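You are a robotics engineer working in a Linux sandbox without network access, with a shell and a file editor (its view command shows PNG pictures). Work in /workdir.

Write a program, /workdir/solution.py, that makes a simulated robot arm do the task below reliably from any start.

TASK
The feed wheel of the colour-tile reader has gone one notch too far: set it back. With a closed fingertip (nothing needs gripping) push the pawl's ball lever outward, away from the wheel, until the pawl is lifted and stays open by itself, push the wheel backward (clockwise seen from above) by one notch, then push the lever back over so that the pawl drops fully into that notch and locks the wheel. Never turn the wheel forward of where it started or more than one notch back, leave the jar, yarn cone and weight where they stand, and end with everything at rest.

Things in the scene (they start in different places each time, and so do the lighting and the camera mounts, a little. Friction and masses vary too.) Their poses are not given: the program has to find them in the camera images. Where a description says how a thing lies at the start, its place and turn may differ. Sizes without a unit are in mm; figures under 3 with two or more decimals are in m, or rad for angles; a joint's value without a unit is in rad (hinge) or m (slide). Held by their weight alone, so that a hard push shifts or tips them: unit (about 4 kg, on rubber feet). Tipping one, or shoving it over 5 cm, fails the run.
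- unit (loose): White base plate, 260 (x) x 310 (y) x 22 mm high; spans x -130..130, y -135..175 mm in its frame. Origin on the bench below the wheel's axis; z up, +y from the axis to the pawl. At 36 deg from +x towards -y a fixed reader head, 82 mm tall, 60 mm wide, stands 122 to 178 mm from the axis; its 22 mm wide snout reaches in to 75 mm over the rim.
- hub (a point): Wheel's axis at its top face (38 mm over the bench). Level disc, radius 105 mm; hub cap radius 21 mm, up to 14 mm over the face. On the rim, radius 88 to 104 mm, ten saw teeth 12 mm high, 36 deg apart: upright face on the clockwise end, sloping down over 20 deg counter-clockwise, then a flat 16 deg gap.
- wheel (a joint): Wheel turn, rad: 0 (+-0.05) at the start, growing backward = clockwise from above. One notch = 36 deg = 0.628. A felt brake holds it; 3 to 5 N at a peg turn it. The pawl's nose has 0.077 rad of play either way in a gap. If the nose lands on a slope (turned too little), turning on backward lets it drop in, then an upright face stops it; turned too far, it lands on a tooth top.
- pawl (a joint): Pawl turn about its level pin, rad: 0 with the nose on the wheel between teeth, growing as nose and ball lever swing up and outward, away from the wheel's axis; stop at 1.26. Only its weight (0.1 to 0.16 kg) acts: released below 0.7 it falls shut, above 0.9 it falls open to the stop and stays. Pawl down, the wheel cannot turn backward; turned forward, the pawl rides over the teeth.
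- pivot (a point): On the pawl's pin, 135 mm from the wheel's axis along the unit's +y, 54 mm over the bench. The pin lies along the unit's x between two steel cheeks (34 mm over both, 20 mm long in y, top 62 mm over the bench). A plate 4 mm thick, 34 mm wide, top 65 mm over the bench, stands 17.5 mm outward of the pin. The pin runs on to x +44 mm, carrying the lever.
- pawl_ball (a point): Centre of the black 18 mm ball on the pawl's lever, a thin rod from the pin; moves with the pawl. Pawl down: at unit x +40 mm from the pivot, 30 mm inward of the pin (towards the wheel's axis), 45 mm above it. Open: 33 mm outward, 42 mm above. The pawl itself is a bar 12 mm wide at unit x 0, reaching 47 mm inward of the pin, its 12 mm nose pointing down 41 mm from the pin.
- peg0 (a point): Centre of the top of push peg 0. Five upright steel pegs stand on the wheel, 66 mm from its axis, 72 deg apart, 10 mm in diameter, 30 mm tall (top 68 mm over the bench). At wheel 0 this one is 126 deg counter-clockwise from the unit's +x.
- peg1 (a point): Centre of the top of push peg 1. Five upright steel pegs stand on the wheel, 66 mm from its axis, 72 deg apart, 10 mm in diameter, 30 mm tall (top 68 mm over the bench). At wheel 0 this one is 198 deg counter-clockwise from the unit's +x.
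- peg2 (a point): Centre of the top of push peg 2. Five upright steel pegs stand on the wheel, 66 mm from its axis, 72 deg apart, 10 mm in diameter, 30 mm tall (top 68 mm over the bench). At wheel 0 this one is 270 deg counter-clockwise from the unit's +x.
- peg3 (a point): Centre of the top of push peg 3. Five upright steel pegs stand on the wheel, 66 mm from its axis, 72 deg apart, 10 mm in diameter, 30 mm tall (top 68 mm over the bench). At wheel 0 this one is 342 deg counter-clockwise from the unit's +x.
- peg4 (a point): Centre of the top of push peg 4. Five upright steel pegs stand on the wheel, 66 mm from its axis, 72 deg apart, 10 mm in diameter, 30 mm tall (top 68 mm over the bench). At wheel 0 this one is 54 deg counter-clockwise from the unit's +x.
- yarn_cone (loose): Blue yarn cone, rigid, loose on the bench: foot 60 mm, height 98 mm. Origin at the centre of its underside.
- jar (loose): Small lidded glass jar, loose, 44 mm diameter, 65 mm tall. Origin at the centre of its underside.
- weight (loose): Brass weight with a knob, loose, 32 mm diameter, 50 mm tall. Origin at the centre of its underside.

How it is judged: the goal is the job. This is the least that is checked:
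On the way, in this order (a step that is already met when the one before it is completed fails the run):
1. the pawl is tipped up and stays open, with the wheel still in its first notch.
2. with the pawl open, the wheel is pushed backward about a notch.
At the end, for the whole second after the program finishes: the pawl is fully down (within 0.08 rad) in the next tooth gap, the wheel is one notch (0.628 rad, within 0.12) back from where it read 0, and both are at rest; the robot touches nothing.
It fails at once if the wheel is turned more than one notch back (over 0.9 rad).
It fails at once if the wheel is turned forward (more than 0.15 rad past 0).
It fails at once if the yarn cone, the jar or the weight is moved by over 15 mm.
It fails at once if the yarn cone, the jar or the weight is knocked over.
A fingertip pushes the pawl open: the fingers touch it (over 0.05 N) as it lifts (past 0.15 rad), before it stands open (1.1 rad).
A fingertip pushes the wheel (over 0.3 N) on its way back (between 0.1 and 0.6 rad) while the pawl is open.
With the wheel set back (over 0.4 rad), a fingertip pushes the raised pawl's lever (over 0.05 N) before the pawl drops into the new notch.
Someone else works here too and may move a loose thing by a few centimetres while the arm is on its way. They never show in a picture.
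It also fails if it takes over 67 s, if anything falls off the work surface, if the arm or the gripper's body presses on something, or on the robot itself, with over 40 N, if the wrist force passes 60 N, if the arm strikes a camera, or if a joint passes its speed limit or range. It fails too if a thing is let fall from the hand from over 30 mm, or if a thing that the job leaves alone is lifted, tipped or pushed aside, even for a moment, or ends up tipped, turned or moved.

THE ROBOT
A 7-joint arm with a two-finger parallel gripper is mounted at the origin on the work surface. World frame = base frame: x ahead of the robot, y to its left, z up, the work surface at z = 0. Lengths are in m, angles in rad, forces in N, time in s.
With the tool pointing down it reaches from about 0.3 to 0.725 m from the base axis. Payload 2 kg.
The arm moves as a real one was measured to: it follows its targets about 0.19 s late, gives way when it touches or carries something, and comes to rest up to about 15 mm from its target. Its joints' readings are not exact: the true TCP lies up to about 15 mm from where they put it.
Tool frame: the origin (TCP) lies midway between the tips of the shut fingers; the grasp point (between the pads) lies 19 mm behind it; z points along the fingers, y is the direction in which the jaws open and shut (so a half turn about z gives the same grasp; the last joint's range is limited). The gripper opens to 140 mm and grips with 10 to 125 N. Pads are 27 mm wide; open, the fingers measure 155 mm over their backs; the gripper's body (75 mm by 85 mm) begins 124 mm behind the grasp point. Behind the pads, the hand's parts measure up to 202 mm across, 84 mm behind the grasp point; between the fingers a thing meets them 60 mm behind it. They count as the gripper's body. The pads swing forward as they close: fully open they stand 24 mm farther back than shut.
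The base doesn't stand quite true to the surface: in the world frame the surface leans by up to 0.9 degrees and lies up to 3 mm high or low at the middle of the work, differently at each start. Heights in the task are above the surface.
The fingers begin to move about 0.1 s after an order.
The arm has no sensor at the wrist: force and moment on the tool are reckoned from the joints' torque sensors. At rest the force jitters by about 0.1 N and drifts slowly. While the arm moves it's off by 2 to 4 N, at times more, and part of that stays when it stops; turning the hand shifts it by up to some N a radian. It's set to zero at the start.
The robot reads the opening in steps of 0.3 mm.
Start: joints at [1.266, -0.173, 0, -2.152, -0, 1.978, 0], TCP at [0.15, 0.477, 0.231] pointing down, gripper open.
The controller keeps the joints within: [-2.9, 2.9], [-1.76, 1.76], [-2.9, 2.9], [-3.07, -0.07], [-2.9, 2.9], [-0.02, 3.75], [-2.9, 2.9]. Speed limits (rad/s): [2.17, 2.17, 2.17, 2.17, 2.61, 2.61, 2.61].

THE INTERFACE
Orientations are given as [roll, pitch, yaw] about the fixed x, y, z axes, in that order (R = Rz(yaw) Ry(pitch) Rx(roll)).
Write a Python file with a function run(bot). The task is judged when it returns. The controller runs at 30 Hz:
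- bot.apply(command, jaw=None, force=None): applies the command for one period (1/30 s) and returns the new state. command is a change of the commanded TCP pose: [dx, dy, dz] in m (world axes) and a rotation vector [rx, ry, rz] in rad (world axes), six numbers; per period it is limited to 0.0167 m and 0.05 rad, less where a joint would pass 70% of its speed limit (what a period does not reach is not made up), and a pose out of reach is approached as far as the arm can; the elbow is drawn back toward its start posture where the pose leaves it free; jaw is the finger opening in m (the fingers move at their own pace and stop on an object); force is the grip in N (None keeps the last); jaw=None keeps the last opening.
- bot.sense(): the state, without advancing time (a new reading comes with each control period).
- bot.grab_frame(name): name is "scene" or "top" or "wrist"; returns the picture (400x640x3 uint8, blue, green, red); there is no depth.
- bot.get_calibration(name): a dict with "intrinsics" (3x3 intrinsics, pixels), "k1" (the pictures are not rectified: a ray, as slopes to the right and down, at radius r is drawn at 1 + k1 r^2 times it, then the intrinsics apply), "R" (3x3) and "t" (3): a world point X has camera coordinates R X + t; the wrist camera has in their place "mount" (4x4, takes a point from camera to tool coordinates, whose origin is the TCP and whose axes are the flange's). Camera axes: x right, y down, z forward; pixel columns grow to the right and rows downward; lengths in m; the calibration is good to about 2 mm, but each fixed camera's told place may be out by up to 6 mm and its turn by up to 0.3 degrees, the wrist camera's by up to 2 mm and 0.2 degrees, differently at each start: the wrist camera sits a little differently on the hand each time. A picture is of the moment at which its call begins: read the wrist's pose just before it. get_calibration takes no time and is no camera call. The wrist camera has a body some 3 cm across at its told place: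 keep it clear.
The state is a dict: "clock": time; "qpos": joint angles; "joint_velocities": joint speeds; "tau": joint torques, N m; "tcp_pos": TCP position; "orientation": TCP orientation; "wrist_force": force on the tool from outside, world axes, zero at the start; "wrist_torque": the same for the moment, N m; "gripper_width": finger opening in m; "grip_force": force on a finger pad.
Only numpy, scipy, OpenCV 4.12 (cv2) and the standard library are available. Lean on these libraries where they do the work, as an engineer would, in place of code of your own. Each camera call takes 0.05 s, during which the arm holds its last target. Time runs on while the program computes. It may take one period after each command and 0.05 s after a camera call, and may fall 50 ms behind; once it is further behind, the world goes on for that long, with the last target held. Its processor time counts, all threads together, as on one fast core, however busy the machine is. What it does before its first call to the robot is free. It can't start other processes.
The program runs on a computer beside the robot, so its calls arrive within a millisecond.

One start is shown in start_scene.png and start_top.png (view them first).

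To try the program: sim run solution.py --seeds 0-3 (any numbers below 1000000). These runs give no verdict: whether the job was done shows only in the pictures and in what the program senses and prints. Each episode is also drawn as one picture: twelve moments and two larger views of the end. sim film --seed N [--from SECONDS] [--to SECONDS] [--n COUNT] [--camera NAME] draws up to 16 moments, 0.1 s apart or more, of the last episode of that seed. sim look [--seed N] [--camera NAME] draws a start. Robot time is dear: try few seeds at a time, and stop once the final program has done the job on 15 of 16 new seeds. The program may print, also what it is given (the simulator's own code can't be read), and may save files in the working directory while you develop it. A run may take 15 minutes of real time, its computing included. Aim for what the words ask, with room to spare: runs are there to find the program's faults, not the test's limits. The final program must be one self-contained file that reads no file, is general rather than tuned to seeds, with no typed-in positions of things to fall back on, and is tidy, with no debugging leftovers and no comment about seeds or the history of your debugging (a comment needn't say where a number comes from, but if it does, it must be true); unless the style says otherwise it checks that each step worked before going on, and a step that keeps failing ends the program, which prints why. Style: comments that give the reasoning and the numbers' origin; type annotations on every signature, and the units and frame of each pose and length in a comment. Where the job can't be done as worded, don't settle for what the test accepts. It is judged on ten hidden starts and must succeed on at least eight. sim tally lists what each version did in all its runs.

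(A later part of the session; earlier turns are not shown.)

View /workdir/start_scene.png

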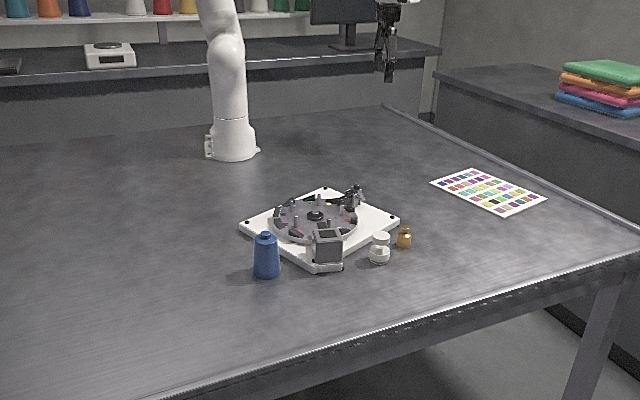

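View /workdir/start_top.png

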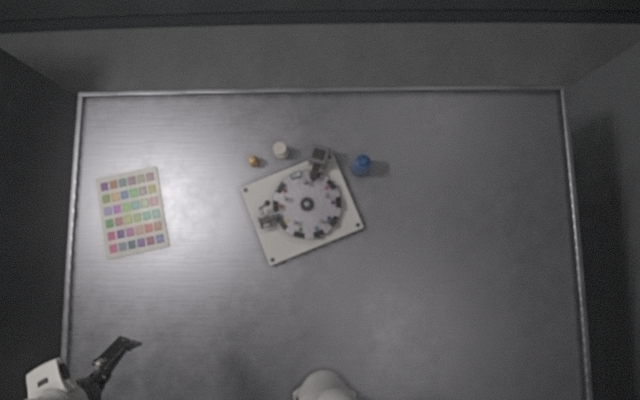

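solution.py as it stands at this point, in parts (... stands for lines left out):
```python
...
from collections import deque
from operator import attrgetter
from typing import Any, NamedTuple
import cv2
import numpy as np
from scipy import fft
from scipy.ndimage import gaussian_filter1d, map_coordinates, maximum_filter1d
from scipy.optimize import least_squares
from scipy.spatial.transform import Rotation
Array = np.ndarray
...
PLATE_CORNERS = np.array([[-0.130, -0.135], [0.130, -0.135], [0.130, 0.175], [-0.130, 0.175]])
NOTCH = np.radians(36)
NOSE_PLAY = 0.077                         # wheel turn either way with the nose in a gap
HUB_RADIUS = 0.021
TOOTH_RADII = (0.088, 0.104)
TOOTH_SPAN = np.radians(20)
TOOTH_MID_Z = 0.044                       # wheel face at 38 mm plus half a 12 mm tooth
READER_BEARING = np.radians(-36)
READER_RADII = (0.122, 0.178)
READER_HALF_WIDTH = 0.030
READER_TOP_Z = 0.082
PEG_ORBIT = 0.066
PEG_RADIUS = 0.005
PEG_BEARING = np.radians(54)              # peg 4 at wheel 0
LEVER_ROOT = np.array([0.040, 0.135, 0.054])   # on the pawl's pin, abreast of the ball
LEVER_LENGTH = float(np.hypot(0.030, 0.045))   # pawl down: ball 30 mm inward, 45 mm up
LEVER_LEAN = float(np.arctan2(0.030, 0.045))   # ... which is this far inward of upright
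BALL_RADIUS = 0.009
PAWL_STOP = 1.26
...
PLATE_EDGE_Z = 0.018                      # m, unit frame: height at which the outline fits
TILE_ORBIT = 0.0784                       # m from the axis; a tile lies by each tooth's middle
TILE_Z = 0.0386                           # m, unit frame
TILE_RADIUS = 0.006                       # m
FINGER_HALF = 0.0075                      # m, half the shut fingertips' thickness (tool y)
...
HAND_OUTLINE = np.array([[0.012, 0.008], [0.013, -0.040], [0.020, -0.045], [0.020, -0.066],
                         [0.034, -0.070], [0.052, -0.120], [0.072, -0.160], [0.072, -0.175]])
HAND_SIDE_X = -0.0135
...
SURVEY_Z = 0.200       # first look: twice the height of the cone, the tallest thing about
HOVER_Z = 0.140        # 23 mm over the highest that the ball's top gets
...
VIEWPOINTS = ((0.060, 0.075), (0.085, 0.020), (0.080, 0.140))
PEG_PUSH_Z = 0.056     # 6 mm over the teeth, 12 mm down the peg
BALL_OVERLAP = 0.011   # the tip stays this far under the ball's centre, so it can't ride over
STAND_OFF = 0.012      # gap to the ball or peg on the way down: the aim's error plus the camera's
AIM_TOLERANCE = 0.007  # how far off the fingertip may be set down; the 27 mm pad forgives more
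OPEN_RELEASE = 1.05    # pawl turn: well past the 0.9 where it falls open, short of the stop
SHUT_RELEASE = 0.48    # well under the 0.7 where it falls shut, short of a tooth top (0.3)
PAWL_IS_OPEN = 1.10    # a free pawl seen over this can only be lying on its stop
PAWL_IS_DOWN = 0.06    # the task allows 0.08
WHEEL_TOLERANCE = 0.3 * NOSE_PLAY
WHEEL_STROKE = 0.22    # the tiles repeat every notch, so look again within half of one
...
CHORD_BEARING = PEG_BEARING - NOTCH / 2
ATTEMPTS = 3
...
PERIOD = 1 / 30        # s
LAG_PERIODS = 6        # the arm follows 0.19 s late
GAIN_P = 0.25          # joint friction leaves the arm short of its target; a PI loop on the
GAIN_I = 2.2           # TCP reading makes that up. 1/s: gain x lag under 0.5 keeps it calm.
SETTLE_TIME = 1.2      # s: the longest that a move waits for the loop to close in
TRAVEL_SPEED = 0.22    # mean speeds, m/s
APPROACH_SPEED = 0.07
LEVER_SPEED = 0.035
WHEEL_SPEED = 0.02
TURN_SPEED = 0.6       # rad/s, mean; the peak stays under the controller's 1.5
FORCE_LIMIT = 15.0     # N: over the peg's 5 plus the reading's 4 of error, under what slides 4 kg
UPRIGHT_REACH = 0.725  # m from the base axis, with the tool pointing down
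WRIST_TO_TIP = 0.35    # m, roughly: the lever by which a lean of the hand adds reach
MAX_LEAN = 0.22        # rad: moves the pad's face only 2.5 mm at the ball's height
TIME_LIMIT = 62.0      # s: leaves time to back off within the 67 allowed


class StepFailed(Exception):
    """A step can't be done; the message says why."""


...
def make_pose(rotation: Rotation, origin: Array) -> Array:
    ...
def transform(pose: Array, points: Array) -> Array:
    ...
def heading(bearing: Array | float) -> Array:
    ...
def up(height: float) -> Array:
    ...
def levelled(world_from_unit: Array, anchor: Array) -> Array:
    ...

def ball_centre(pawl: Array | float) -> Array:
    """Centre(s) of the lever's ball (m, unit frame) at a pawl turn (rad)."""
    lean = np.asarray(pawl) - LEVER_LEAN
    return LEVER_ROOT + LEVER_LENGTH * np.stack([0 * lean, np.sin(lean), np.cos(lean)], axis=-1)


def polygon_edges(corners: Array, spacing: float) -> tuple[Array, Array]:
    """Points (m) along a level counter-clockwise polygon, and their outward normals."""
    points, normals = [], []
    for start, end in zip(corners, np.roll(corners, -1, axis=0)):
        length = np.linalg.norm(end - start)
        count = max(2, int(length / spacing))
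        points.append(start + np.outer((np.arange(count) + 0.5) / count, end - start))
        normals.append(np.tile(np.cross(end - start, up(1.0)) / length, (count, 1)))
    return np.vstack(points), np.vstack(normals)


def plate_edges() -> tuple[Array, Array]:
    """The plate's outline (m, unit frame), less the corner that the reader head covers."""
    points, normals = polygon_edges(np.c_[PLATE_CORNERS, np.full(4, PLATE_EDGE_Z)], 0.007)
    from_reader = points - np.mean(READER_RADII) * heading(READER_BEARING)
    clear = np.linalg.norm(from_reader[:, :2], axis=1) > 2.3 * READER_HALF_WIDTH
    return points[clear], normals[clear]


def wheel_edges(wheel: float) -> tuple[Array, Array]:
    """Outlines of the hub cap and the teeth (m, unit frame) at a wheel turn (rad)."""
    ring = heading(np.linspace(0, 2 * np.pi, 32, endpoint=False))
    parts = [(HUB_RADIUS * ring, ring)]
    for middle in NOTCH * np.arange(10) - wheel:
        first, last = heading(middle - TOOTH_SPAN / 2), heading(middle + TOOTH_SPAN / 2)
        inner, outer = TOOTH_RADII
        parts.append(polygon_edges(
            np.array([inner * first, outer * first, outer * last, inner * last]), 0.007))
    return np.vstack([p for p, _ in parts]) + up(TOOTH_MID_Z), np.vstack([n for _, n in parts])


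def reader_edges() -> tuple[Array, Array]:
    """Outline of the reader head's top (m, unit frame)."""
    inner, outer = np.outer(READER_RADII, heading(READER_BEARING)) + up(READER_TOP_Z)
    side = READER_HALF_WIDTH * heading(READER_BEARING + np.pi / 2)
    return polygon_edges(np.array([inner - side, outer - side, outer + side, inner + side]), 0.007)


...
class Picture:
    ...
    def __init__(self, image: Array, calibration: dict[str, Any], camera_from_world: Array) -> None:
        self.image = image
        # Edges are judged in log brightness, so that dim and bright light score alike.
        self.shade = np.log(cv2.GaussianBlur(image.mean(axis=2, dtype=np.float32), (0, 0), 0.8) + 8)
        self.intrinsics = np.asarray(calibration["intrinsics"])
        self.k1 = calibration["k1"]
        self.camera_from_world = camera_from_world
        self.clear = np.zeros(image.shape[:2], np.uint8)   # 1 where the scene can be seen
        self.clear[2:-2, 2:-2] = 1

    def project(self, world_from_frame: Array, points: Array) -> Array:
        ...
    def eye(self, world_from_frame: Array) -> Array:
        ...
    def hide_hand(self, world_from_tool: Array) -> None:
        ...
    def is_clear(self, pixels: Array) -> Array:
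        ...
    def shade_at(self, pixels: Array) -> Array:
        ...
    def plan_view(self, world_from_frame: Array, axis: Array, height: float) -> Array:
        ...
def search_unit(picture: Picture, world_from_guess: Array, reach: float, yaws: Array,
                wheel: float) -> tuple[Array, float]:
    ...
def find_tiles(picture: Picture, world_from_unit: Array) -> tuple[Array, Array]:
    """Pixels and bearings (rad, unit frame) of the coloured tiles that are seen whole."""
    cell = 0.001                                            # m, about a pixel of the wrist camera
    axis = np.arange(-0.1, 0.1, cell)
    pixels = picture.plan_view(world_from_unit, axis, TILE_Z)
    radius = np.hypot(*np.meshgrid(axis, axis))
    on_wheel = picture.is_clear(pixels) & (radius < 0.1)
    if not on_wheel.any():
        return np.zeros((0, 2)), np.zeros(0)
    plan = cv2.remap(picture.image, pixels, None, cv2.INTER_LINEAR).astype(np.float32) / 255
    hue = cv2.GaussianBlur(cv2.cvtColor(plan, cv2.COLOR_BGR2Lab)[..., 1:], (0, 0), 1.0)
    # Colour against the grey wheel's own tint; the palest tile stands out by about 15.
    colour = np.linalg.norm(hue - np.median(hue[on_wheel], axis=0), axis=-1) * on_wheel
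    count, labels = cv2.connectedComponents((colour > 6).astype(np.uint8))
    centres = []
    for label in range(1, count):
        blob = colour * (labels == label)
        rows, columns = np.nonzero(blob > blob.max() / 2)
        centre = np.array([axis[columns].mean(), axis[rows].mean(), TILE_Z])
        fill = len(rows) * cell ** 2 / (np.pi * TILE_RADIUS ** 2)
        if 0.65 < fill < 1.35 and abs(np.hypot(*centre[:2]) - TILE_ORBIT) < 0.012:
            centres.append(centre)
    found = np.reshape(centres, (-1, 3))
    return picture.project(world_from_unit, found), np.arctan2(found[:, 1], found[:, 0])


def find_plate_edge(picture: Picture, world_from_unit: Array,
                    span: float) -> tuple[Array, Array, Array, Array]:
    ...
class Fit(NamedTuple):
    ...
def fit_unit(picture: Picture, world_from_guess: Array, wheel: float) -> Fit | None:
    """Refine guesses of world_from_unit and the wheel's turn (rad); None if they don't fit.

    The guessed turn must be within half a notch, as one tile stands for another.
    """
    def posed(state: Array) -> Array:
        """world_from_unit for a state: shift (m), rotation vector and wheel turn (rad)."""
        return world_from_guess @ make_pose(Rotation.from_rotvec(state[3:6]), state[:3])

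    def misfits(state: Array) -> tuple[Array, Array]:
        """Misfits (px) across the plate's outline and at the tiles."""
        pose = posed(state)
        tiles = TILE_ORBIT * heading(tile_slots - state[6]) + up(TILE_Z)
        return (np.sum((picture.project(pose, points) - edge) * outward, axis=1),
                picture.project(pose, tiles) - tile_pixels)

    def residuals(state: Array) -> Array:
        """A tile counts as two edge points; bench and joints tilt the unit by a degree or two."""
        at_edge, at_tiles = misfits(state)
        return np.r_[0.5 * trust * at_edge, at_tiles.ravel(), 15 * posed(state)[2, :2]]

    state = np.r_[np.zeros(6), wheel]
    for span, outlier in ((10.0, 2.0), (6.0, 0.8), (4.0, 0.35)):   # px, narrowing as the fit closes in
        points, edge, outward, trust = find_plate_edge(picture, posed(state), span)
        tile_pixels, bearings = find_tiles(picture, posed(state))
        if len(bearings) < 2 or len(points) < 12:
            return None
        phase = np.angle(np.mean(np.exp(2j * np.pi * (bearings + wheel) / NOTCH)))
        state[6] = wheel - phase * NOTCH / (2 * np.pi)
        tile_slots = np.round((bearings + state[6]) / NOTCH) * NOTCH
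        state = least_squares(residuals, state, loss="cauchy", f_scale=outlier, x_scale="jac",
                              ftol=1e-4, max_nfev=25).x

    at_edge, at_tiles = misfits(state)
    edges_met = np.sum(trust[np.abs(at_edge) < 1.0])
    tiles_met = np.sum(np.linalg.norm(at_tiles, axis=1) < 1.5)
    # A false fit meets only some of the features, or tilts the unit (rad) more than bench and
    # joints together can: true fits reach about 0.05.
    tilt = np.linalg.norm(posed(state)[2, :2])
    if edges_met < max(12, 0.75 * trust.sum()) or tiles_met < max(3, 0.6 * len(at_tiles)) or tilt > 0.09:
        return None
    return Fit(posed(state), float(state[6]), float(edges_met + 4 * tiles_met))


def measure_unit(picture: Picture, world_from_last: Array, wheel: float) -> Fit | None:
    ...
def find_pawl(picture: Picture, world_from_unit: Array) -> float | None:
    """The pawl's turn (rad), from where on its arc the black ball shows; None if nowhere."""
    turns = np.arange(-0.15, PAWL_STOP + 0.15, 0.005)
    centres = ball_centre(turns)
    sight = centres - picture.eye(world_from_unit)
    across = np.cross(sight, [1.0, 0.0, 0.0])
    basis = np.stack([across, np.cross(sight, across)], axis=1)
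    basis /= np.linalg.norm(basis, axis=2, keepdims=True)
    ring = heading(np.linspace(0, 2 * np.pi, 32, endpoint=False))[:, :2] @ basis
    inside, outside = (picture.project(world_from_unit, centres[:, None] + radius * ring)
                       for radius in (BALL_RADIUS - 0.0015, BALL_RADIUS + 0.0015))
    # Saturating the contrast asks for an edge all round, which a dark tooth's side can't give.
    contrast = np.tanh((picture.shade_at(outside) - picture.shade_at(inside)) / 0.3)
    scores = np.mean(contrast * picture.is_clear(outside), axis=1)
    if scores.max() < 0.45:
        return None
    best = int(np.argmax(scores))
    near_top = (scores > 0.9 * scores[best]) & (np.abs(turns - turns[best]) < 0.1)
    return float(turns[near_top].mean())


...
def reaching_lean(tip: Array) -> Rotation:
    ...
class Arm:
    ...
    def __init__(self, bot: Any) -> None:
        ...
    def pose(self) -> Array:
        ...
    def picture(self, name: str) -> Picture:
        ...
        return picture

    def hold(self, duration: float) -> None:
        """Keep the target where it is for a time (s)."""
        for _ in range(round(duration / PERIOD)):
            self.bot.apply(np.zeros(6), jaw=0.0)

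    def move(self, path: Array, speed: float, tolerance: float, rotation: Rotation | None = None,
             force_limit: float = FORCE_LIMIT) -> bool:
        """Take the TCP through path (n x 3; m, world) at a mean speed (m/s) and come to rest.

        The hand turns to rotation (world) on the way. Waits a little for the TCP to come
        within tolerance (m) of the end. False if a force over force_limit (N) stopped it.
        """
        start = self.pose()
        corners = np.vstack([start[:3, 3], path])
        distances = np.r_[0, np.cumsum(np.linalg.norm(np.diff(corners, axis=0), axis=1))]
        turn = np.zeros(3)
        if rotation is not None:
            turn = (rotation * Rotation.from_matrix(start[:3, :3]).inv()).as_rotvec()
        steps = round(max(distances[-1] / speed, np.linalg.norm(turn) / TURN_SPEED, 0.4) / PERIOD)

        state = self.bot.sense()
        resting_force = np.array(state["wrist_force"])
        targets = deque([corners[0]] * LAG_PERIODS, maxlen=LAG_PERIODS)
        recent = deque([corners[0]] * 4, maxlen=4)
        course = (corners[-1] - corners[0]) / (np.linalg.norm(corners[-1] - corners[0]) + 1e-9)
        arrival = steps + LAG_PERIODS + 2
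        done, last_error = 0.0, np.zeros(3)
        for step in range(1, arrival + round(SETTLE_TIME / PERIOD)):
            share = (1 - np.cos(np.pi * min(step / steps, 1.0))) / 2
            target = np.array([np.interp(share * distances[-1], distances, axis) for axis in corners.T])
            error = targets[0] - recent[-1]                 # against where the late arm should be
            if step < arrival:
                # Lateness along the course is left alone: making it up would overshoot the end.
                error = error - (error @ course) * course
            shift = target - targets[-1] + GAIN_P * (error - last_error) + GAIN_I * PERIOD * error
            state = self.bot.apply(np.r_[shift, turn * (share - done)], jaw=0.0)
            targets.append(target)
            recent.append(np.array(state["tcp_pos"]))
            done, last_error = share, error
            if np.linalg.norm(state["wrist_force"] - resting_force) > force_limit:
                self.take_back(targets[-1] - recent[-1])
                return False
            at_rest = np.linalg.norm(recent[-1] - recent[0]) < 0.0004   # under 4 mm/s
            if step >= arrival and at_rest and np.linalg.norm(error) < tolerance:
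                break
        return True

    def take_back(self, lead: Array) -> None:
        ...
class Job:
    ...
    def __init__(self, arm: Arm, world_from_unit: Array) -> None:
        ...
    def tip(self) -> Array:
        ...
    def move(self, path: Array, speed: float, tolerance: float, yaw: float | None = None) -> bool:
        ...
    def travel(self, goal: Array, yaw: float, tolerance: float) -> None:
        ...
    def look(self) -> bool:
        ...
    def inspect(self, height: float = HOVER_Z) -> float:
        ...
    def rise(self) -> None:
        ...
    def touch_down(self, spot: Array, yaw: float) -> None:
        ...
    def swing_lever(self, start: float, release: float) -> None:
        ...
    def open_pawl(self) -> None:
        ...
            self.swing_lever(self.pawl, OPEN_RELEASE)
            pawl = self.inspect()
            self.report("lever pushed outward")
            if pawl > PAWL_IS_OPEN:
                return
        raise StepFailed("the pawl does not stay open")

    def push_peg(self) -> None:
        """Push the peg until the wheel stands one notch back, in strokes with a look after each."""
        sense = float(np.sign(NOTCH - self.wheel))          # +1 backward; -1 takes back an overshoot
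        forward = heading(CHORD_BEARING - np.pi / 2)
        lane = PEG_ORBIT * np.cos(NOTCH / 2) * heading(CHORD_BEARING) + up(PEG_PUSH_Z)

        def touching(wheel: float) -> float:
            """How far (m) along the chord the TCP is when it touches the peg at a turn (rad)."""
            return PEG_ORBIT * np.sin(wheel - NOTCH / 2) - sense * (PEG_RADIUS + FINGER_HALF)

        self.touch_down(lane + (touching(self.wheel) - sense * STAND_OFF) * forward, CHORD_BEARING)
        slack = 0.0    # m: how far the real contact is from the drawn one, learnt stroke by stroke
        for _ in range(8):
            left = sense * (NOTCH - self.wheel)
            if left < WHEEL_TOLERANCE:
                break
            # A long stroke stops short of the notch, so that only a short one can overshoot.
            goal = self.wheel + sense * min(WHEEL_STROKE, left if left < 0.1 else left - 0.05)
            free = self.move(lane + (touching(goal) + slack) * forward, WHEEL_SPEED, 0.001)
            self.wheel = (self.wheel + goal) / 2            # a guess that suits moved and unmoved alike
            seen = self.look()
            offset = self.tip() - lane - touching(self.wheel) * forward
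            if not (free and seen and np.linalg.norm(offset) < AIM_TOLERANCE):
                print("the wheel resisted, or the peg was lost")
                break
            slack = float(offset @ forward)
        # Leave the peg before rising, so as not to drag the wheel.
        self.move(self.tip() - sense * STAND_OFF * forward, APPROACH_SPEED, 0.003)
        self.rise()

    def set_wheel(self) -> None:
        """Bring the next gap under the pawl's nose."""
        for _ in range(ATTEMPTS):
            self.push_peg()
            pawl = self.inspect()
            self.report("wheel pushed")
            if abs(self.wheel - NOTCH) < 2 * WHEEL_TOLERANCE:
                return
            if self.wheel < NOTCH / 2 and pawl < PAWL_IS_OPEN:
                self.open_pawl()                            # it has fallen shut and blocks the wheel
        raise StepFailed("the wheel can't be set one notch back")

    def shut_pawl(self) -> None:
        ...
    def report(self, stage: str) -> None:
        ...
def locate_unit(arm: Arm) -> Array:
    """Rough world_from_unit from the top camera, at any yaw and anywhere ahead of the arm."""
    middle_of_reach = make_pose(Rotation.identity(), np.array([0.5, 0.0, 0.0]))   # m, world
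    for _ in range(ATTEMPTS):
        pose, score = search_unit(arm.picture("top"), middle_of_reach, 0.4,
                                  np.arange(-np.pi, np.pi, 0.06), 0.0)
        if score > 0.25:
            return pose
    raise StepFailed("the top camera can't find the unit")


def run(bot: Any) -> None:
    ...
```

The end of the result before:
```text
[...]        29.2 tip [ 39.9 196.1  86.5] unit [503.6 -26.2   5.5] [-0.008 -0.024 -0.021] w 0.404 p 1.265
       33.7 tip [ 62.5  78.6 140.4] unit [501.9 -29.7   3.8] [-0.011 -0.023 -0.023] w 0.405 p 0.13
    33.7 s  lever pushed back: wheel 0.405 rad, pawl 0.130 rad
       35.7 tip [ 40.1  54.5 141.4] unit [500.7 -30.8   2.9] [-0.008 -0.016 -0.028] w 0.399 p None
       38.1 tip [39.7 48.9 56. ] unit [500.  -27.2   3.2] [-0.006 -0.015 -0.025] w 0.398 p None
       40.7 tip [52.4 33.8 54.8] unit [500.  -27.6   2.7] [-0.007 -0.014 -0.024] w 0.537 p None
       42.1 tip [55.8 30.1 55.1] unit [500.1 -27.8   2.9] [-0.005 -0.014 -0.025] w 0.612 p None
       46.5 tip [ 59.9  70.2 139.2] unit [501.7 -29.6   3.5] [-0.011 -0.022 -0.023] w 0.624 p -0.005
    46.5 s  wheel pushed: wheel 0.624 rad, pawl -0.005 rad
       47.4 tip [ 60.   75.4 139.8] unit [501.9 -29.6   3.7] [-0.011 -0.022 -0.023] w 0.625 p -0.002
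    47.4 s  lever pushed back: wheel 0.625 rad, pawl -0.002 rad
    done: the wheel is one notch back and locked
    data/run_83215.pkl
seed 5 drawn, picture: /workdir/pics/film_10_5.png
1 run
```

```bash
cd /workdir; python3 - <<'E'
s=open('solution.py').read()
def rep(a,b):
    global s
    assert s.count(a)==1,a
    s=s.replace(a,b)
rep('''    def move(self, path: Array, speed: float, tolerance: float, rotation: Rotation | None = None,
             force_limit: float = FORCE_LIMIT) -> bool:''','''    def move(self, path: Array, speed: float, tolerance: float, rotation: Rotation | None = None) -> bool:''')
rep("False if a force over force_limit (N) stopped it.","False if too great a force stopped it.")
rep("> force_limit:","> FORCE_LIMIT:")
rep("FORCE_LIMIT = 15.0     # N: over the peg's 5 plus the reading's 4 of error, under what slides 4 kg",
    "FORCE_LIMIT = 15.0     # N: over the peg's 5 plus the reading's 4 of error, far under the unit's weight")
rep("TIME_LIMIT = 62.0 ","TIME_LIMIT = 61.0 ")
rep('''    clear = np.linalg.norm(from_reader[:, :2], axis=1) > 2.3 * READER_HALF_WIDTH
''','''    clear = np.linalg.norm(from_reader[:, :2], axis=1) > 0.07   # m: the head, and what it hides aslant
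''')
rep("        if score > 0.25:\n","        if score > 0.35:                                    # the unit in plain view scores over 0.5\n")
rep('''    """Points (m) along a level counter-clockwise polygon, and their outward normals."""''',
    '''    """Points and outward normals along a level counter-clockwise polygon (m, unit frame)."""''')
rep("def polygon_edges(corners: Array, spacing: float)","def polygon_edges(corners: Array)")
rep("int(length / spacing))","int(length / 0.007))                 # one every 7 mm or so")
rep("np.full(4, PLATE_EDGE_Z)], 0.007)","np.full(4, PLATE_EDGE_Z)])")
rep('''        parts.append(polygon_edges(
            np.array([inner * first, outer * first, outer * last, inner * last]), 0.007))''','''        parts.append(polygon_edges(np.array([inner * first, outer * first, outer * last, inner * last])))''')
rep("inner + side]), 0.007)","inner + side]))")
rep('''        # Edges are judged in log brightness, so that dim and bright light score alike.
''','''        # Edges are judged in log brightness, so that dim and bright light score alike; the
        # 8 grey levels added keep the noise in black areas from counting.
''')
rep('''    if scores.max() < 0.45:
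''','''    if scores.max() < 0.45:                                 # an edge round less than half of it
''')
rep('''        inside, outside = (picture''' if False else '''    inside, outside = (picture.project(''','''    # Rings square to the line of sight, 1.5 mm inside and outside the ball's outline.
    inside, outside = (picture.project(''')
rep('''        if 0.65 < fill''','''        # A tile of the wrong size is partly hidden, and its middle would be off.
        if 0.65 < fill''')
rep('''        phase = np.angle(''','''        # The tiles' mean bearing modulo a notch gives the turn, and so which tile is which.
        phase = np.angle(''')
rep('''    for span, outlier in ((10.0, 2.0), (6.0, 0.8), (4.0, 0.35)):   # px, narrowing as the fit closes in
''','''    for span, outlier in ((10.0, 2.0), (6.0, 0.8), (4.0, 0.35)):   # px, narrowing as the fit closes in
''')
rep('''        """A tile counts as two edge points; bench and joints tilt the unit by a degree or two."""''',
    '''        """Tiles weigh double, being fewer; the last terms gently prefer a level unit."""''')
rep('''            # A long stroke stops short of the notch, so that only a short one can overshoot.''',
    '''            # A long stroke stops 0.05 rad short of the notch: a short one ends more exactly.''')
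rep('''        for _ in range(8):
''','''        for _ in range(8):                                  # four strokes do it as a rule
''')
rep('''        forward = heading(CHORD_BEARING - np.pi / 2)
''','''        # The chord's clockwise direction and its middle (m), unit frame.
        along = heading(CHORD_BEARING - np.pi / 2)
''')
i=s.index('    def push_peg');j=s.index('    def set_wheel');s=s[:i]+s[i:j].replace('forward','along')+s[j:]
open('solution.py','w').write(s)
E
cat solution.py; awk 'length>110' solution.py
```

```text
"""Set the colour-tile reader's feed wheel back by one notch.

The top camera finds the unit roughly. After that the wrist camera fits the unit's pose
and the wheel's turn before and after every push. The camera rides on the hand, so the
errors of the joint readings cancel, and a unit that somebody has shifted is found anew.

Units: m, rad, s, N; px where it says so. A pose is a 4x4 matrix, and a_from_b takes
points from frame b to frame a. Frames:
  world   the robot's base frame, as the joint readings have it
  unit    origin on the bench under the wheel's axis, +y towards the pawl, z up
  tool    origin at the TCP, z along the fingers, y across the jaws
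  camera  x right, y down, z forward
"""
from collections import deque
from operator import attrgetter
from typing import Any, NamedTuple

import cv2
import numpy as np
from scipy import fft
from scipy.ndimage import gaussian_filter1d, map_coordinates, maximum_filter1d
from scipy.optimize import least_squares
from scipy.spatial.transform import Rotation

Array = np.ndarray

# ---- The unit as the task describes it (m and rad, unit frame) ----
PLATE_CORNERS = np.array([[-0.130, -0.135], [0.130, -0.135], [0.130, 0.175], [-0.130, 0.175]])
NOTCH = np.radians(36)
NOSE_PLAY = 0.077                         # wheel turn either way with the nose in a gap
HUB_RADIUS = 0.021
TOOTH_RADII = (0.088, 0.104)
TOOTH_SPAN = np.radians(20)
TOOTH_MID_Z = 0.044                       # wheel face at 38 mm plus half a 12 mm tooth
READER_BEARING = np.radians(-36)
READER_RADII = (0.122, 0.178)
READER_HALF_WIDTH = 0.030
READER_TOP_Z = 0.082
PEG_ORBIT = 0.066
PEG_RADIUS = 0.005
PEG_BEARING = np.radians(54)              # peg 4 at wheel 0
LEVER_ROOT = np.array([0.040, 0.135, 0.054])   # on the pawl's pin, abreast of the ball
LEVER_LENGTH = float(np.hypot(0.030, 0.045))   # pawl down: ball 30 mm inward, 45 mm up
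LEVER_LEAN = float(np.arctan2(0.030, 0.045))   # ... which is this far inward of upright
BALL_RADIUS = 0.009
PAWL_STOP = 1.26

# ---- The unit and the hand as measured in wrist pictures ----
PLATE_EDGE_Z = 0.018                      # m, unit frame: height at which the outline fits
TILE_ORBIT = 0.0784                       # m from the axis; a tile lies by each tooth's middle
TILE_Z = 0.0386                           # m, unit frame
TILE_RADIUS = 0.006                       # m
FINGER_HALF = 0.0075                      # m, half the shut fingertips' thickness (tool y)
# Half the shut hand's outline with a margin: (y, z), m, tool frame, on the side that
# faces the camera, which is half a 27 mm pad from the TCP.
HAND_OUTLINE = np.array([[0.012, 0.008], [0.013, -0.040], [0.020, -0.045], [0.020, -0.066],
                         [0.034, -0.070], [0.052, -0.120], [0.072, -0.160], [0.072, -0.175]])
HAND_SIDE_X = -0.0135

# ---- The plan (m and rad, unit frame) ----
SURVEY_Z = 0.200       # first look: twice the height of the cone, the tallest thing about
HOVER_Z = 0.140        # 23 mm over the highest that the ball's top gets
# TCP (x, y) from which the camera sees the plate, the tiles and the ball's whole arc past the
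# fingers. The spare ones put the glare somewhere else.
VIEWPOINTS = ((0.060, 0.075), (0.085, 0.020), (0.080, 0.140))
PEG_PUSH_Z = 0.056     # 6 mm over the teeth, 12 mm down the peg
BALL_OVERLAP = 0.011   # the tip stays this far under the ball's centre, so it can't ride over
STAND_OFF = 0.012      # gap to the ball or peg on the way down: the aim's error plus the camera's
AIM_TOLERANCE = 0.007  # how far off the fingertip may be set down; the 27 mm pad forgives more
OPEN_RELEASE = 1.05    # pawl turn: well past the 0.9 where it falls open, short of the stop
SHUT_RELEASE = 0.48    # well under the 0.7 where it falls shut, short of a tooth top (0.3)
PAWL_IS_OPEN = 1.10    # a free pawl seen over this can only be lying on its stop
PAWL_IS_DOWN = 0.06    # the task allows 0.08
WHEEL_TOLERANCE = 0.3 * NOSE_PLAY
WHEEL_STROKE = 0.22    # the tiles repeat every notch, so look again within half of one
# Peg 4 is clear of the reader and the pawl, and puts the camera over the hub. It is pushed
# along the chord of its arc, whose middle lies at this bearing.
CHORD_BEARING = PEG_BEARING - NOTCH / 2
ATTEMPTS = 3

# ---- The arm ----
PERIOD = 1 / 30        # s
LAG_PERIODS = 6        # the arm follows 0.19 s late
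GAIN_P = 0.25          # joint friction leaves the arm short of its target; a PI loop on the
GAIN_I = 2.2           # TCP reading makes that up. 1/s: gain x lag under 0.5 keeps it calm.
SETTLE_TIME = 1.2      # s: the longest that a move waits for the loop to close in
TRAVEL_SPEED = 0.22    # mean speeds, m/s
APPROACH_SPEED = 0.07
LEVER_SPEED = 0.035
WHEEL_SPEED = 0.02
TURN_SPEED = 0.6       # rad/s, mean; the peak stays under the controller's 1.5
FORCE_LIMIT = 15.0     # N: over the peg's 5 plus the reading's 4 of error, far under the unit's weight
UPRIGHT_REACH = 0.725  # m from the base axis, with the tool pointing down
WRIST_TO_TIP = 0.35    # m, roughly: the lever by which a lean of the hand adds reach
MAX_LEAN = 0.22        # rad: moves the pad's face only 2.5 mm at the ball's height
TIME_LIMIT = 61.0      # s: leaves time to back off within the 67 allowed


class StepFailed(Exception):
    """A step can't be done; the message says why."""


# ------------------------------------------------------------------ geometry

def make_pose(rotation: Rotation, origin: Array) -> Array:
    """Pose of a frame with this rotation and origin (m) in its parent frame."""
    pose = np.eye(4)
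    pose[:3, :3] = rotation.as_matrix()
    pose[:3, 3] = origin
    return pose


def transform(pose: Array, points: Array) -> Array:
    """Points (..., 3; m) taken from the pose's own frame to its parent frame."""
    return points @ pose[:3, :3].T + pose[:3, 3]


def heading(bearing: Array | float) -> Array:
    """Level direction(s) at a bearing (rad, counter-clockwise from +x)."""
    return np.stack([np.cos(bearing), np.sin(bearing), np.zeros_like(bearing)], axis=-1)


def up(height: float) -> Array:
    """Vertical vector of this length (m)."""
    return np.array([0.0, 0.0, height])


def levelled(world_from_unit: Array, anchor: Array) -> Array:
    """world_from_unit with its tilt taken out by turning it about anchor (m, world).

    Part of a fitted tilt is the hand's own misread angle, which would send moves askew.
    With the TCP as anchor, its place in the unit frame stays as the camera measured it.
    """
    rotation = Rotation.from_euler("z", np.arctan2(world_from_unit[1, 0], world_from_unit[0, 0]))
    return make_pose(rotation, anchor - rotation.apply(transform(np.linalg.inv(world_from_unit), anchor)))


def ball_centre(pawl: Array | float) -> Array:
    """Centre(s) of the lever's ball (m, unit frame) at a pawl turn (rad)."""
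    lean = np.asarray(pawl) - LEVER_LEAN
    return LEVER_ROOT + LEVER_LENGTH * np.stack([0 * lean, np.sin(lean), np.cos(lean)], axis=-1)


def polygon_edges(corners: Array) -> tuple[Array, Array]:
    """Points and outward normals along a level counter-clockwise polygon (m, unit frame)."""
    points, normals = [], []
    for start, end in zip(corners, np.roll(corners, -1, axis=0)):
        length = np.linalg.norm(end - start)
        count = max(2, int(length / 0.007))                 # one every 7 mm or so
        points.append(start + np.outer((np.arange(count) + 0.5) / count, end - start))
        normals.append(np.tile(np.cross(end - start, up(1.0)) / length, (count, 1)))
    return np.vstack(points), np.vstack(normals)


def plate_edges() -> tuple[Array, Array]:
    """The plate's outline (m, unit frame), less the corner that the reader head covers."""
    points, normals = polygon_edges(np.c_[PLATE_CORNERS, np.full(4, PLATE_EDGE_Z)])
    from_reader = points - np.mean(READER_RADII) * heading(READER_BEARING)
    clear = np.linalg.norm(from_reader[:, :2], axis=1) > 0.07   # m: the head, and what it hides aslant
    return points[clear], normals[clear]


def wheel_edges(wheel: float) -> tuple[Array, Array]:
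    """Outlines of the hub cap and the teeth (m, unit frame) at a wheel turn (rad)."""
    ring = heading(np.linspace(0, 2 * np.pi, 32, endpoint=False))
    parts = [(HUB_RADIUS * ring, ring)]
    for middle in NOTCH * np.arange(10) - wheel:
        first, last = heading(middle - TOOTH_SPAN / 2), heading(middle + TOOTH_SPAN / 2)
        inner, outer = TOOTH_RADII
        parts.append(polygon_edges(np.array([inner * first, outer * first, outer * last, inner * last])))
    return np.vstack([p for p, _ in parts]) + up(TOOTH_MID_Z), np.vstack([n for _, n in parts])


def reader_edges() -> tuple[Array, Array]:
    """Outline of the reader head's top (m, unit frame)."""
    inner, outer = np.outer(READER_RADII, heading(READER_BEARING)) + up(READER_TOP_Z)
    side = READER_HALF_WIDTH * heading(READER_BEARING + np.pi / 2)
    return polygon_edges(np.array([inner - side, outer - side, outer + side, inner + side]))


# ------------------------------------------------------------------ vision

class Picture:
    """A camera frame together with the geometry it was taken with."""

    def __init__(self, image: Array, calibration: dict[str, Any], camera_from_world: Array) -> None:
        self.image = image
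        # Edges are judged in log brightness, so that dim and bright light score alike; the
        # 8 grey levels added keep the noise in black areas from counting.
        self.shade = np.log(cv2.GaussianBlur(image.mean(axis=2, dtype=np.float32), (0, 0), 0.8) + 8)
        self.intrinsics = np.asarray(calibration["intrinsics"])
        self.k1 = calibration["k1"]
        self.camera_from_world = camera_from_world
        self.clear = np.zeros(image.shape[:2], np.uint8)   # 1 where the scene can be seen
        self.clear[2:-2, 2:-2] = 1

    def project(self, world_from_frame: Array, points: Array) -> Array:
        """Pixels (column, row) of points (..., 3; m) given in some frame."""
        rays = transform(self.camera_from_world @ world_from_frame, points)
        # Slopes are clipped far outside the picture, where the lens model would fold back in.
        slopes = np.clip(rays[..., :2] / np.maximum(rays[..., 2:], 1e-3), -1.5, 1.5)
        slopes = slopes * (1 + self.k1 * np.sum(slopes ** 2, axis=-1, keepdims=True))
        return slopes @ self.intrinsics[:2, :2].T + self.intrinsics[:2, 2]

    def eye(self, world_from_frame: Array) -> Array:
        """The camera's place (m) in some frame."""
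        return np.linalg.inv(self.camera_from_world @ world_from_frame)[:3, 3]

    def hide_hand(self, world_from_tool: Array) -> None:
        """Mark the shut hand's pixels as showing nothing of the scene."""
        outline = np.vstack([HAND_OUTLINE, HAND_OUTLINE[::-1] * [-1, 1]])
        pixels = self.project(world_from_tool, np.c_[np.full(len(outline), HAND_SIDE_X), outline])
        cv2.fillPoly(self.clear, [np.round(pixels).astype(np.int32)], 0)

    def is_clear(self, pixels: Array) -> Array:
        """Which pixels (..., 2) are inside the picture and off the hand."""
        return map_coordinates(self.clear, [pixels[..., 1], pixels[..., 0]], order=0) > 0

    def shade_at(self, pixels: Array) -> Array:
        """Log brightness at pixels (..., 2)."""
        return map_coordinates(self.shade, [pixels[..., 1], pixels[..., 0]], order=1, mode="nearest")

    def plan_view(self, world_from_frame: Array, axis: Array, height: float) -> Array:
        """Pixels of a square grid (axis: its x and y values, m) at a height (m) in a frame."""
        x, y = np.meshgrid(axis, axis)
        grid = np.stack([x, y, np.full_like(x, height)], axis=-1)
        return self.project(world_from_frame, grid).astype(np.float32)


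def search_unit(picture: Picture, world_from_guess: Array, reach: float, yaws: Array,
                wheel: float) -> tuple[Array, float]:
    """Best world_from_unit within reach (m) of a guess, over yaws (rad), and its score (0..1).

    Edge directions are correlated with the unit's outlines, each in a plan view at its own
    height. Directions are squared as complex numbers, which drops their sign: in glare the
    bench is brighter than the white plate.
    """
    cell = 0.004                                            # m, about a pixel of the top camera
    size = fft.next_fast_len(int(2 * (reach + 0.22) / cell))   # the unit reaches 0.22 m from its axis
    axis = (np.arange(size) - size // 2) * cell
    layers = []
    for (points, normals), weight in ((plate_edges(), 0.45), (wheel_edges(wheel), 0.45),
                                      (reader_edges(), 0.10)):
        pixels = picture.plan_view(world_from_guess, axis, points[0, 2])
        plan = cv2.GaussianBlur(picture.shade_at(pixels), (0, 0), 0.7)
        along_y, along_x = np.gradient(plan)
        slope = along_x + 1j * along_y
        field = slope ** 2 / (np.abs(slope) ** 2 + 0.025 ** 2)   # fainter than 2.5 % a cell fades out
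        field *= cv2.erode(picture.is_clear(pixels).astype(np.uint8), np.ones((3, 3), np.uint8))
        layers.append((fft.fft2(field), points[:, 0] + 1j * points[:, 1],
                       (normals[:, 0] + 1j * normals[:, 1]) ** 2 * weight / len(points)))

    in_reach = np.hypot(*np.meshgrid(axis, axis)) <= reach
    best_score, best_pose = -np.inf, np.eye(4)
    for yaw in yaws:
        spectrum = np.zeros((size, size), np.complex64)
        for field_spectrum, places, directions in layers:
            cells = np.round(places * np.exp(1j * yaw) / cell)
            template = np.zeros((size, size), np.complex64)
            np.add.at(template, (cells.imag.astype(int), cells.real.astype(int)),
                      directions * np.exp(2j * yaw))
            spectrum += field_spectrum * np.conj(fft.fft2(template))
        scores = fft.ifft2(spectrum).real * in_reach
        row, column = np.unravel_index(np.argmax(scores), scores.shape)
        if scores[row, column] > best_score:
            best_score = float(scores[row, column])
            best_pose = make_pose(Rotation.from_euler("z", yaw), np.array([axis[column], axis[row], 0]))
    return world_from_guess @ best_pose, best_score


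def find_tiles(picture: Picture, world_from_unit: Array) -> tuple[Array, Array]:
    """Pixels and bearings (rad, unit frame) of the coloured tiles that are seen whole."""
    cell = 0.001                                            # m, about a pixel of the wrist camera
    axis = np.arange(-0.1, 0.1, cell)
    pixels = picture.plan_view(world_from_unit, axis, TILE_Z)
    radius = np.hypot(*np.meshgrid(axis, axis))
    on_wheel = picture.is_clear(pixels) & (radius < 0.1)
    if not on_wheel.any():
        return np.zeros((0, 2)), np.zeros(0)
    plan = cv2.remap(picture.image, pixels, None, cv2.INTER_LINEAR).astype(np.float32) / 255
    hue = cv2.GaussianBlur(cv2.cvtColor(plan, cv2.COLOR_BGR2Lab)[..., 1:], (0, 0), 1.0)
    # Colour against the grey wheel's own tint; the palest tile stands out by about 15.
    colour = np.linalg.norm(hue - np.median(hue[on_wheel], axis=0), axis=-1) * on_wheel
< truncated lines 284-401 >
...e black ball shows; None if nowhere."""
    turns = np.arange(-0.15, PAWL_STOP + 0.15, 0.005)
    centres = ball_centre(turns)
    sight = centres - picture.eye(world_from_unit)
    across = np.cross(sight, [1.0, 0.0, 0.0])
    basis = np.stack([across, np.cross(sight, across)], axis=1)
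    basis /= np.linalg.norm(basis, axis=2, keepdims=True)
    ring = heading(np.linspace(0, 2 * np.pi, 32, endpoint=False))[:, :2] @ basis
    # Rings square to the line of sight, 1.5 mm inside and outside the ball's outline.
    inside, outside = (picture.project(world_from_unit, centres[:, None] + radius * ring)
                       for radius in (BALL_RADIUS - 0.0015, BALL_RADIUS + 0.0015))
    # Saturating the contrast asks for an edge all round, which a dark tooth's side can't give.
    contrast = np.tanh((picture.shade_at(outside) - picture.shade_at(inside)) / 0.3)
    scores = np.mean(contrast * picture.is_clear(outside), axis=1)
    if scores.max() < 0.45:                                 # an edge round less than half of it
        return None
    best = int(np.argmax(scores))
    near_top = (scores > 0.9 * scores[best]) & (np.abs(turns - turns[best]) < 0.1)
    return float(turns[near_top].mean())


# ------------------------------------------------------------------ the arm

def reaching_lean(tip: Array) -> Rotation:
    """Outward lean (world) of the hand that keeps the wrist within reach for a TCP (m, world)."""
    distance = np.hypot(tip[0], tip[1])
    lean = np.clip((distance - UPRIGHT_REACH) / WRIST_TO_TIP, 0.0, MAX_LEAN)
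    return Rotation.from_rotvec(lean * np.cross(tip, up(1.0)) / distance)


class Arm:
    """Guarded moves of the shut hand, and pictures."""

    def __init__(self, bot: Any) -> None:
        self.bot = bot

    def pose(self) -> Array:
        """world_from_tool as the joints read now."""
        state = self.bot.sense()
        return make_pose(Rotation.from_euler("xyz", state["orientation"]), state["tcp_pos"])

    def picture(self, name: str) -> Picture:
        """A new picture from the wrist camera or a fixed one."""
        calibration = self.bot.get_calibration(name)
        world_from_tool = self.pose()
        image = self.bot.grab_frame(name)
        if name != "wrist":
            return Picture(image, calibration,
                           make_pose(Rotation.from_matrix(calibration["R"]), calibration["t"]))
        picture = Picture(image, calibration, np.linalg.inv(world_from_tool @ calibration["mount"]))
        picture.hide_hand(world_from_tool)
        return picture

    def hold(self, duration: float) -> None:
        """Keep the target where it is for a time (s)."""
        for _ in range(round(duration / PERIOD)):
            self.bot.apply(np.zeros(6), jaw=0.0)

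    def move(self, path: Array, speed: float, tolerance: float, rotation: Rotation | None = None) -> bool:
        """Take the TCP through path (n x 3; m, world) at a mean speed (m/s) and come to rest.

        The hand turns to rotation (world) on the way. Waits a little for the TCP to come
        within tolerance (m) of the end. False if too great a force stopped it.
        """
        start = self.pose()
        corners = np.vstack([start[:3, 3], path])
        distances = np.r_[0, np.cumsum(np.linalg.norm(np.diff(corners, axis=0), axis=1))]
        turn = np.zeros(3)
        if rotation is not None:
            turn = (rotation * Rotation.from_matrix(start[:3, :3]).inv()).as_rotvec()
        steps = round(max(distances[-1] / speed, np.linalg.norm(turn) / TURN_SPEED, 0.4) / PERIOD)

        state = self.bot.sense()
        resting_force = np.array(state["wrist_force"])
        targets = deque([corners[0]] * LAG_PERIODS, maxlen=LAG_PERIODS)
        recent = deque([corners[0]] * 4, maxlen=4)
        course = (corners[-1] - corners[0]) / (np.linalg.norm(corners[-1] - corners[0]) + 1e-9)
        arrival = steps + LAG_PERIODS + 2
        done, last_error = 0.0, np.zeros(3)
        for step in range(1, arrival + round(SETTLE_TIME / PERIOD)):
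            share = (1 - np.cos(np.pi * min(step / steps, 1.0))) / 2
            target = np.array([np.interp(share * distances[-1], distances, axis) for axis in corners.T])
            error = targets[0] - recent[-1]                 # against where the late arm should be
            if step < arrival:
                # Lateness along the course is left alone: making it up would overshoot the end.
                error = error - (error @ course) * course
            shift = target - targets[-1] + GAIN_P * (error - last_error) + GAIN_I * PERIOD * error
            state = self.bot.apply(np.r_[shift, turn * (share - done)], jaw=0.0)
            targets.append(target)
            recent.append(np.array(state["tcp_pos"]))
            done, last_error = share, error
            if np.linalg.norm(state["wrist_force"] - resting_force) > FORCE_LIMIT:
                self.take_back(targets[-1] - recent[-1])
                return False
            at_rest = np.linalg.norm(recent[-1] - recent[0]) < 0.0004   # under 4 mm/s
            if step >= arrival and at_rest and np.linalg.norm(error) < tolerance:
                break
        return True

    def take_back(self, lead: Array) -> None:
        """Withdraw the target's lead (m, world) over a blocked arm, so that it stops pressing."""
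        for _ in range(3):
            self.bot.apply(np.r_[-lead / 3, np.zeros(3)], jaw=0.0)
        self.hold(0.3)


# ------------------------------------------------------------------ the job

class Job:
    """The three pushes, and what was last seen of the unit."""

    def __init__(self, arm: Arm, world_from_unit: Array) -> None:
        self.arm = arm
        self.fitted = world_from_unit            # with its tilt: the next look starts from it
        self.world_from_unit = world_from_unit   # levelled: moves are planned in it
        self.wheel = 0.0                         # rad, growing backward
        self.pawl: float | None = None           # rad; None while the ball is hidden

    def tip(self) -> Array:
        """The TCP (m, unit frame)."""
        return transform(np.linalg.inv(self.world_from_unit), self.arm.pose()[:3, 3])

    def move(self, path: Array, speed: float, tolerance: float, yaw: float | None = None) -> bool:
        """Arm.move for a path (m) and the hand's yaw (rad; None keeps it) in the unit frame."""
        if self.arm.bot.sense()["clock"] > TIME_LIMIT:
            raise StepFailed("time is running out")
        world_path = transform(self.world_from_unit, np.atleast_2d(path))
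        rotation = None
        if yaw is not None:
            rotation = (reaching_lean(world_path[-1]) * Rotation.from_matrix(self.world_from_unit[:3, :3])
                        * Rotation.from_euler("xyz", [np.pi, 0, yaw]))
        return self.arm.move(world_path, speed, tolerance, rotation)

    def travel(self, goal: Array, yaw: float, tolerance: float) -> None:
        """Move through free air to goal (m) and yaw (rad), unit frame."""
        if not self.move(goal, TRAVEL_SPEED, tolerance, yaw):
            raise StepFailed("the hand met something above the unit")

    def look(self) -> bool:
        """Measure the unit's pose, the wheel and the pawl with the wrist camera, if it can."""
        picture = self.arm.picture("wrist")
        fit = measure_unit(picture, self.fitted, self.wheel)
        if fit is None:
            print("the unit can't be made out from here")
            return False
        self.fitted, self.wheel = fit.world_from_unit, fit.wheel
        self.world_from_unit = levelled(self.fitted, self.arm.pose()[:3, 3])
        self.pawl = find_pawl(picture, self.fitted)
        return True

    def inspect(self, height: float = HOVER_Z) -> float:
        """Look at the whole unit with the TCP at a height (m, unit frame); returns the pawl's turn (rad)."""
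        for viewpoint in VIEWPOINTS:
            self.travel(np.r_[viewpoint, height], 0.0, 0.01)
            if self.look() and self.pawl is not None:
                return self.pawl
        raise StepFailed("the wrist camera can't make out the unit and its lever")

    def rise(self) -> None:
        """Lift the fingertip straight up to the hovering height."""
        if not self.move(np.r_[self.tip()[:2], HOVER_Z], TRAVEL_SPEED / 2, 0.01):
            raise StepFailed("the fingertip caught on something on its way up")

    def touch_down(self, spot: Array, yaw: float) -> None:
        """Bring the fingertip down from above to spot (m) at yaw (rad), unit frame."""
        above = np.r_[spot[:2], HOVER_Z]
        for _ in range(ATTEMPTS + 1):
            self.travel(above, yaw, 0.004)
            if not self.look():
                self.inspect()
                self.travel(above, yaw, 0.004)
            if np.linalg.norm(self.tip() - above) > AIM_TOLERANCE:
                continue                                    # the unit has been moved: line up again
            # The last of the sideways error is gone half-way down.
            if self.move(np.array([(above + spot) / 2, spot]), APPROACH_SPEED, 0.003):
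                self.look()     # should it fail, the look from above is still good to a few mm
                if np.linalg.norm(self.tip() - spot) < AIM_TOLERANCE:
                    return
            self.rise()
        raise StepFailed("the fingertip can't be set down beside what it is to push")

    def swing_lever(self, start: float, release: float) -> None:
        """Push the ball with the flat of the fingertip from one pawl turn to another (rad)."""
        behind = np.array([0.0, -np.sign(release - start), 0.0])
        # Rising and sinking with the ball keeps friction from jamming the lever.
        path = (ball_centre(np.linspace(start, release, 12)) - up(BALL_OVERLAP)
                + (BALL_RADIUS + FINGER_HALF) * behind)
        self.touch_down(path[0] + STAND_OFF * behind, 0.0)
        if not self.move(path, LEVER_SPEED, 0.003):
            print("the lever resisted")
        self.rise()

    def open_pawl(self) -> None:
        """Tip the pawl over until it lies open by itself."""
        for _ in range(ATTEMPTS):
            self.swing_lever(self.pawl, OPEN_RELEASE)
            pawl = self.inspect()
            self.report("lever pushed outward")
            if pawl > PAWL_IS_OPEN:
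                return
        raise StepFailed("the pawl does not stay open")

    def push_peg(self) -> None:
        """Push the peg until the wheel stands one notch back, in strokes with a look after each."""
        sense = float(np.sign(NOTCH - self.wheel))          # +1 backward; -1 takes back an overshoot
        # The chord's clockwise direction and its middle (m), unit frame.
        along = heading(CHORD_BEARING - np.pi / 2)
        lane = PEG_ORBIT * np.cos(NOTCH / 2) * heading(CHORD_BEARING) + up(PEG_PUSH_Z)

        def touching(wheel: float) -> float:
            """How far (m) along the chord the TCP is when it touches the peg at a turn (rad)."""
            return PEG_ORBIT * np.sin(wheel - NOTCH / 2) - sense * (PEG_RADIUS + FINGER_HALF)

        self.touch_down(lane + (touching(self.wheel) - sense * STAND_OFF) * along, CHORD_BEARING)
        slack = 0.0    # m: how far the real contact is from the drawn one, learnt stroke by stroke
        for _ in range(8):                                  # four strokes do it as a rule
            left = sense * (NOTCH - self.wheel)
            if left < WHEEL_TOLERANCE:
                break
            # A long stroke stops 0.05 rad short of the notch: a short one ends more exactly.
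            goal = self.wheel + sense * min(WHEEL_STROKE, left if left < 0.1 else left - 0.05)
            free = self.move(lane + (touching(goal) + slack) * along, WHEEL_SPEED, 0.001)
            self.wheel = (self.wheel + goal) / 2            # a guess that suits moved and unmoved alike
            seen = self.look()
            offset = self.tip() - lane - touching(self.wheel) * along
            if not (free and seen and np.linalg.norm(offset) < AIM_TOLERANCE):
                print("the wheel resisted, or the peg was lost")
                break
            slack = float(offset @ along)
        # Leave the peg before rising, so as not to drag the wheel.
        self.move(self.tip() - sense * STAND_OFF * along, APPROACH_SPEED, 0.003)
        self.rise()

    def set_wheel(self) -> None:
        """Bring the next gap under the pawl's nose."""
        for _ in range(ATTEMPTS):
            self.push_peg()
            pawl = self.inspect()
            self.report("wheel pushed")
            if abs(self.wheel - NOTCH) < 2 * WHEEL_TOLERANCE:
                return
            if self.wheel < NOTCH / 2 and pawl < PAWL_IS_OPEN:
                self.open_pawl()                            # it has fallen shut and blocks the wheel
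        raise StepFailed("the wheel can't be set one notch back")

    def shut_pawl(self) -> None:
        """Tip the pawl back, and see that it lies fully down in the new notch."""
        for _ in range(ATTEMPTS):
            if self.pawl > SHUT_RELEASE:
                self.swing_lever(self.pawl, SHUT_RELEASE)
            elif abs(self.wheel - NOTCH) > WHEEL_TOLERANCE:
                self.set_wheel()                            # the nose is on a tooth: centre the gap
            pawl = self.inspect()
            self.report("lever pushed back")
            if pawl < PAWL_IS_DOWN and abs(self.wheel - NOTCH) < NOSE_PLAY:
                return
        raise StepFailed("the pawl does not drop fully into the notch")

    def report(self, stage: str) -> None:
        """Print what the last look measured."""
        pawl = "hidden" if self.pawl is None else f"{self.pawl:.3f} rad"
        print(f"{self.arm.bot.sense()['clock']:4.1f} s  {stage}: wheel {self.wheel:.3f} rad, pawl {pawl}")


def locate_unit(arm: Arm) -> Array:
    """Rough world_from_unit from the top camera, at any yaw and anywhere ahead of the arm."""
    middle_of_reach = make_pose(Rotation.identity(), np.array([0.5, 0.0, 0.0]))   # m, world
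    for _ in range(ATTEMPTS):
        pose, score = search_unit(arm.picture("top"), middle_of_reach, 0.4,
                                  np.arange(-np.pi, np.pi, 0.06), 0.0)
        if score > 0.35:                                    # the unit in plain view scores over 0.5
            return pose
    raise StepFailed("the top camera can't find the unit")


def run(bot: Any) -> None:
    """Open the pawl, set the wheel back a notch, shut the pawl and come to rest above it."""
    arm = Arm(bot)
    try:
        job = Job(arm, locate_unit(arm))
        job.inspect(SURVEY_Z)
        job.report("unit found")
        job.open_pawl()
        job.set_wheel()
        job.shut_pawl()
        print("done: the wheel is one notch back and locked")
    except StepFailed as reason:
        print(f"stopped: {reason}")
        tip = arm.pose()[:3, 3]
        arm.move(np.r_[tip[:2], max(tip[2], SURVEY_Z)], TRAVEL_SPEED / 2, 0.01)
    arm.hold(0.5)
```

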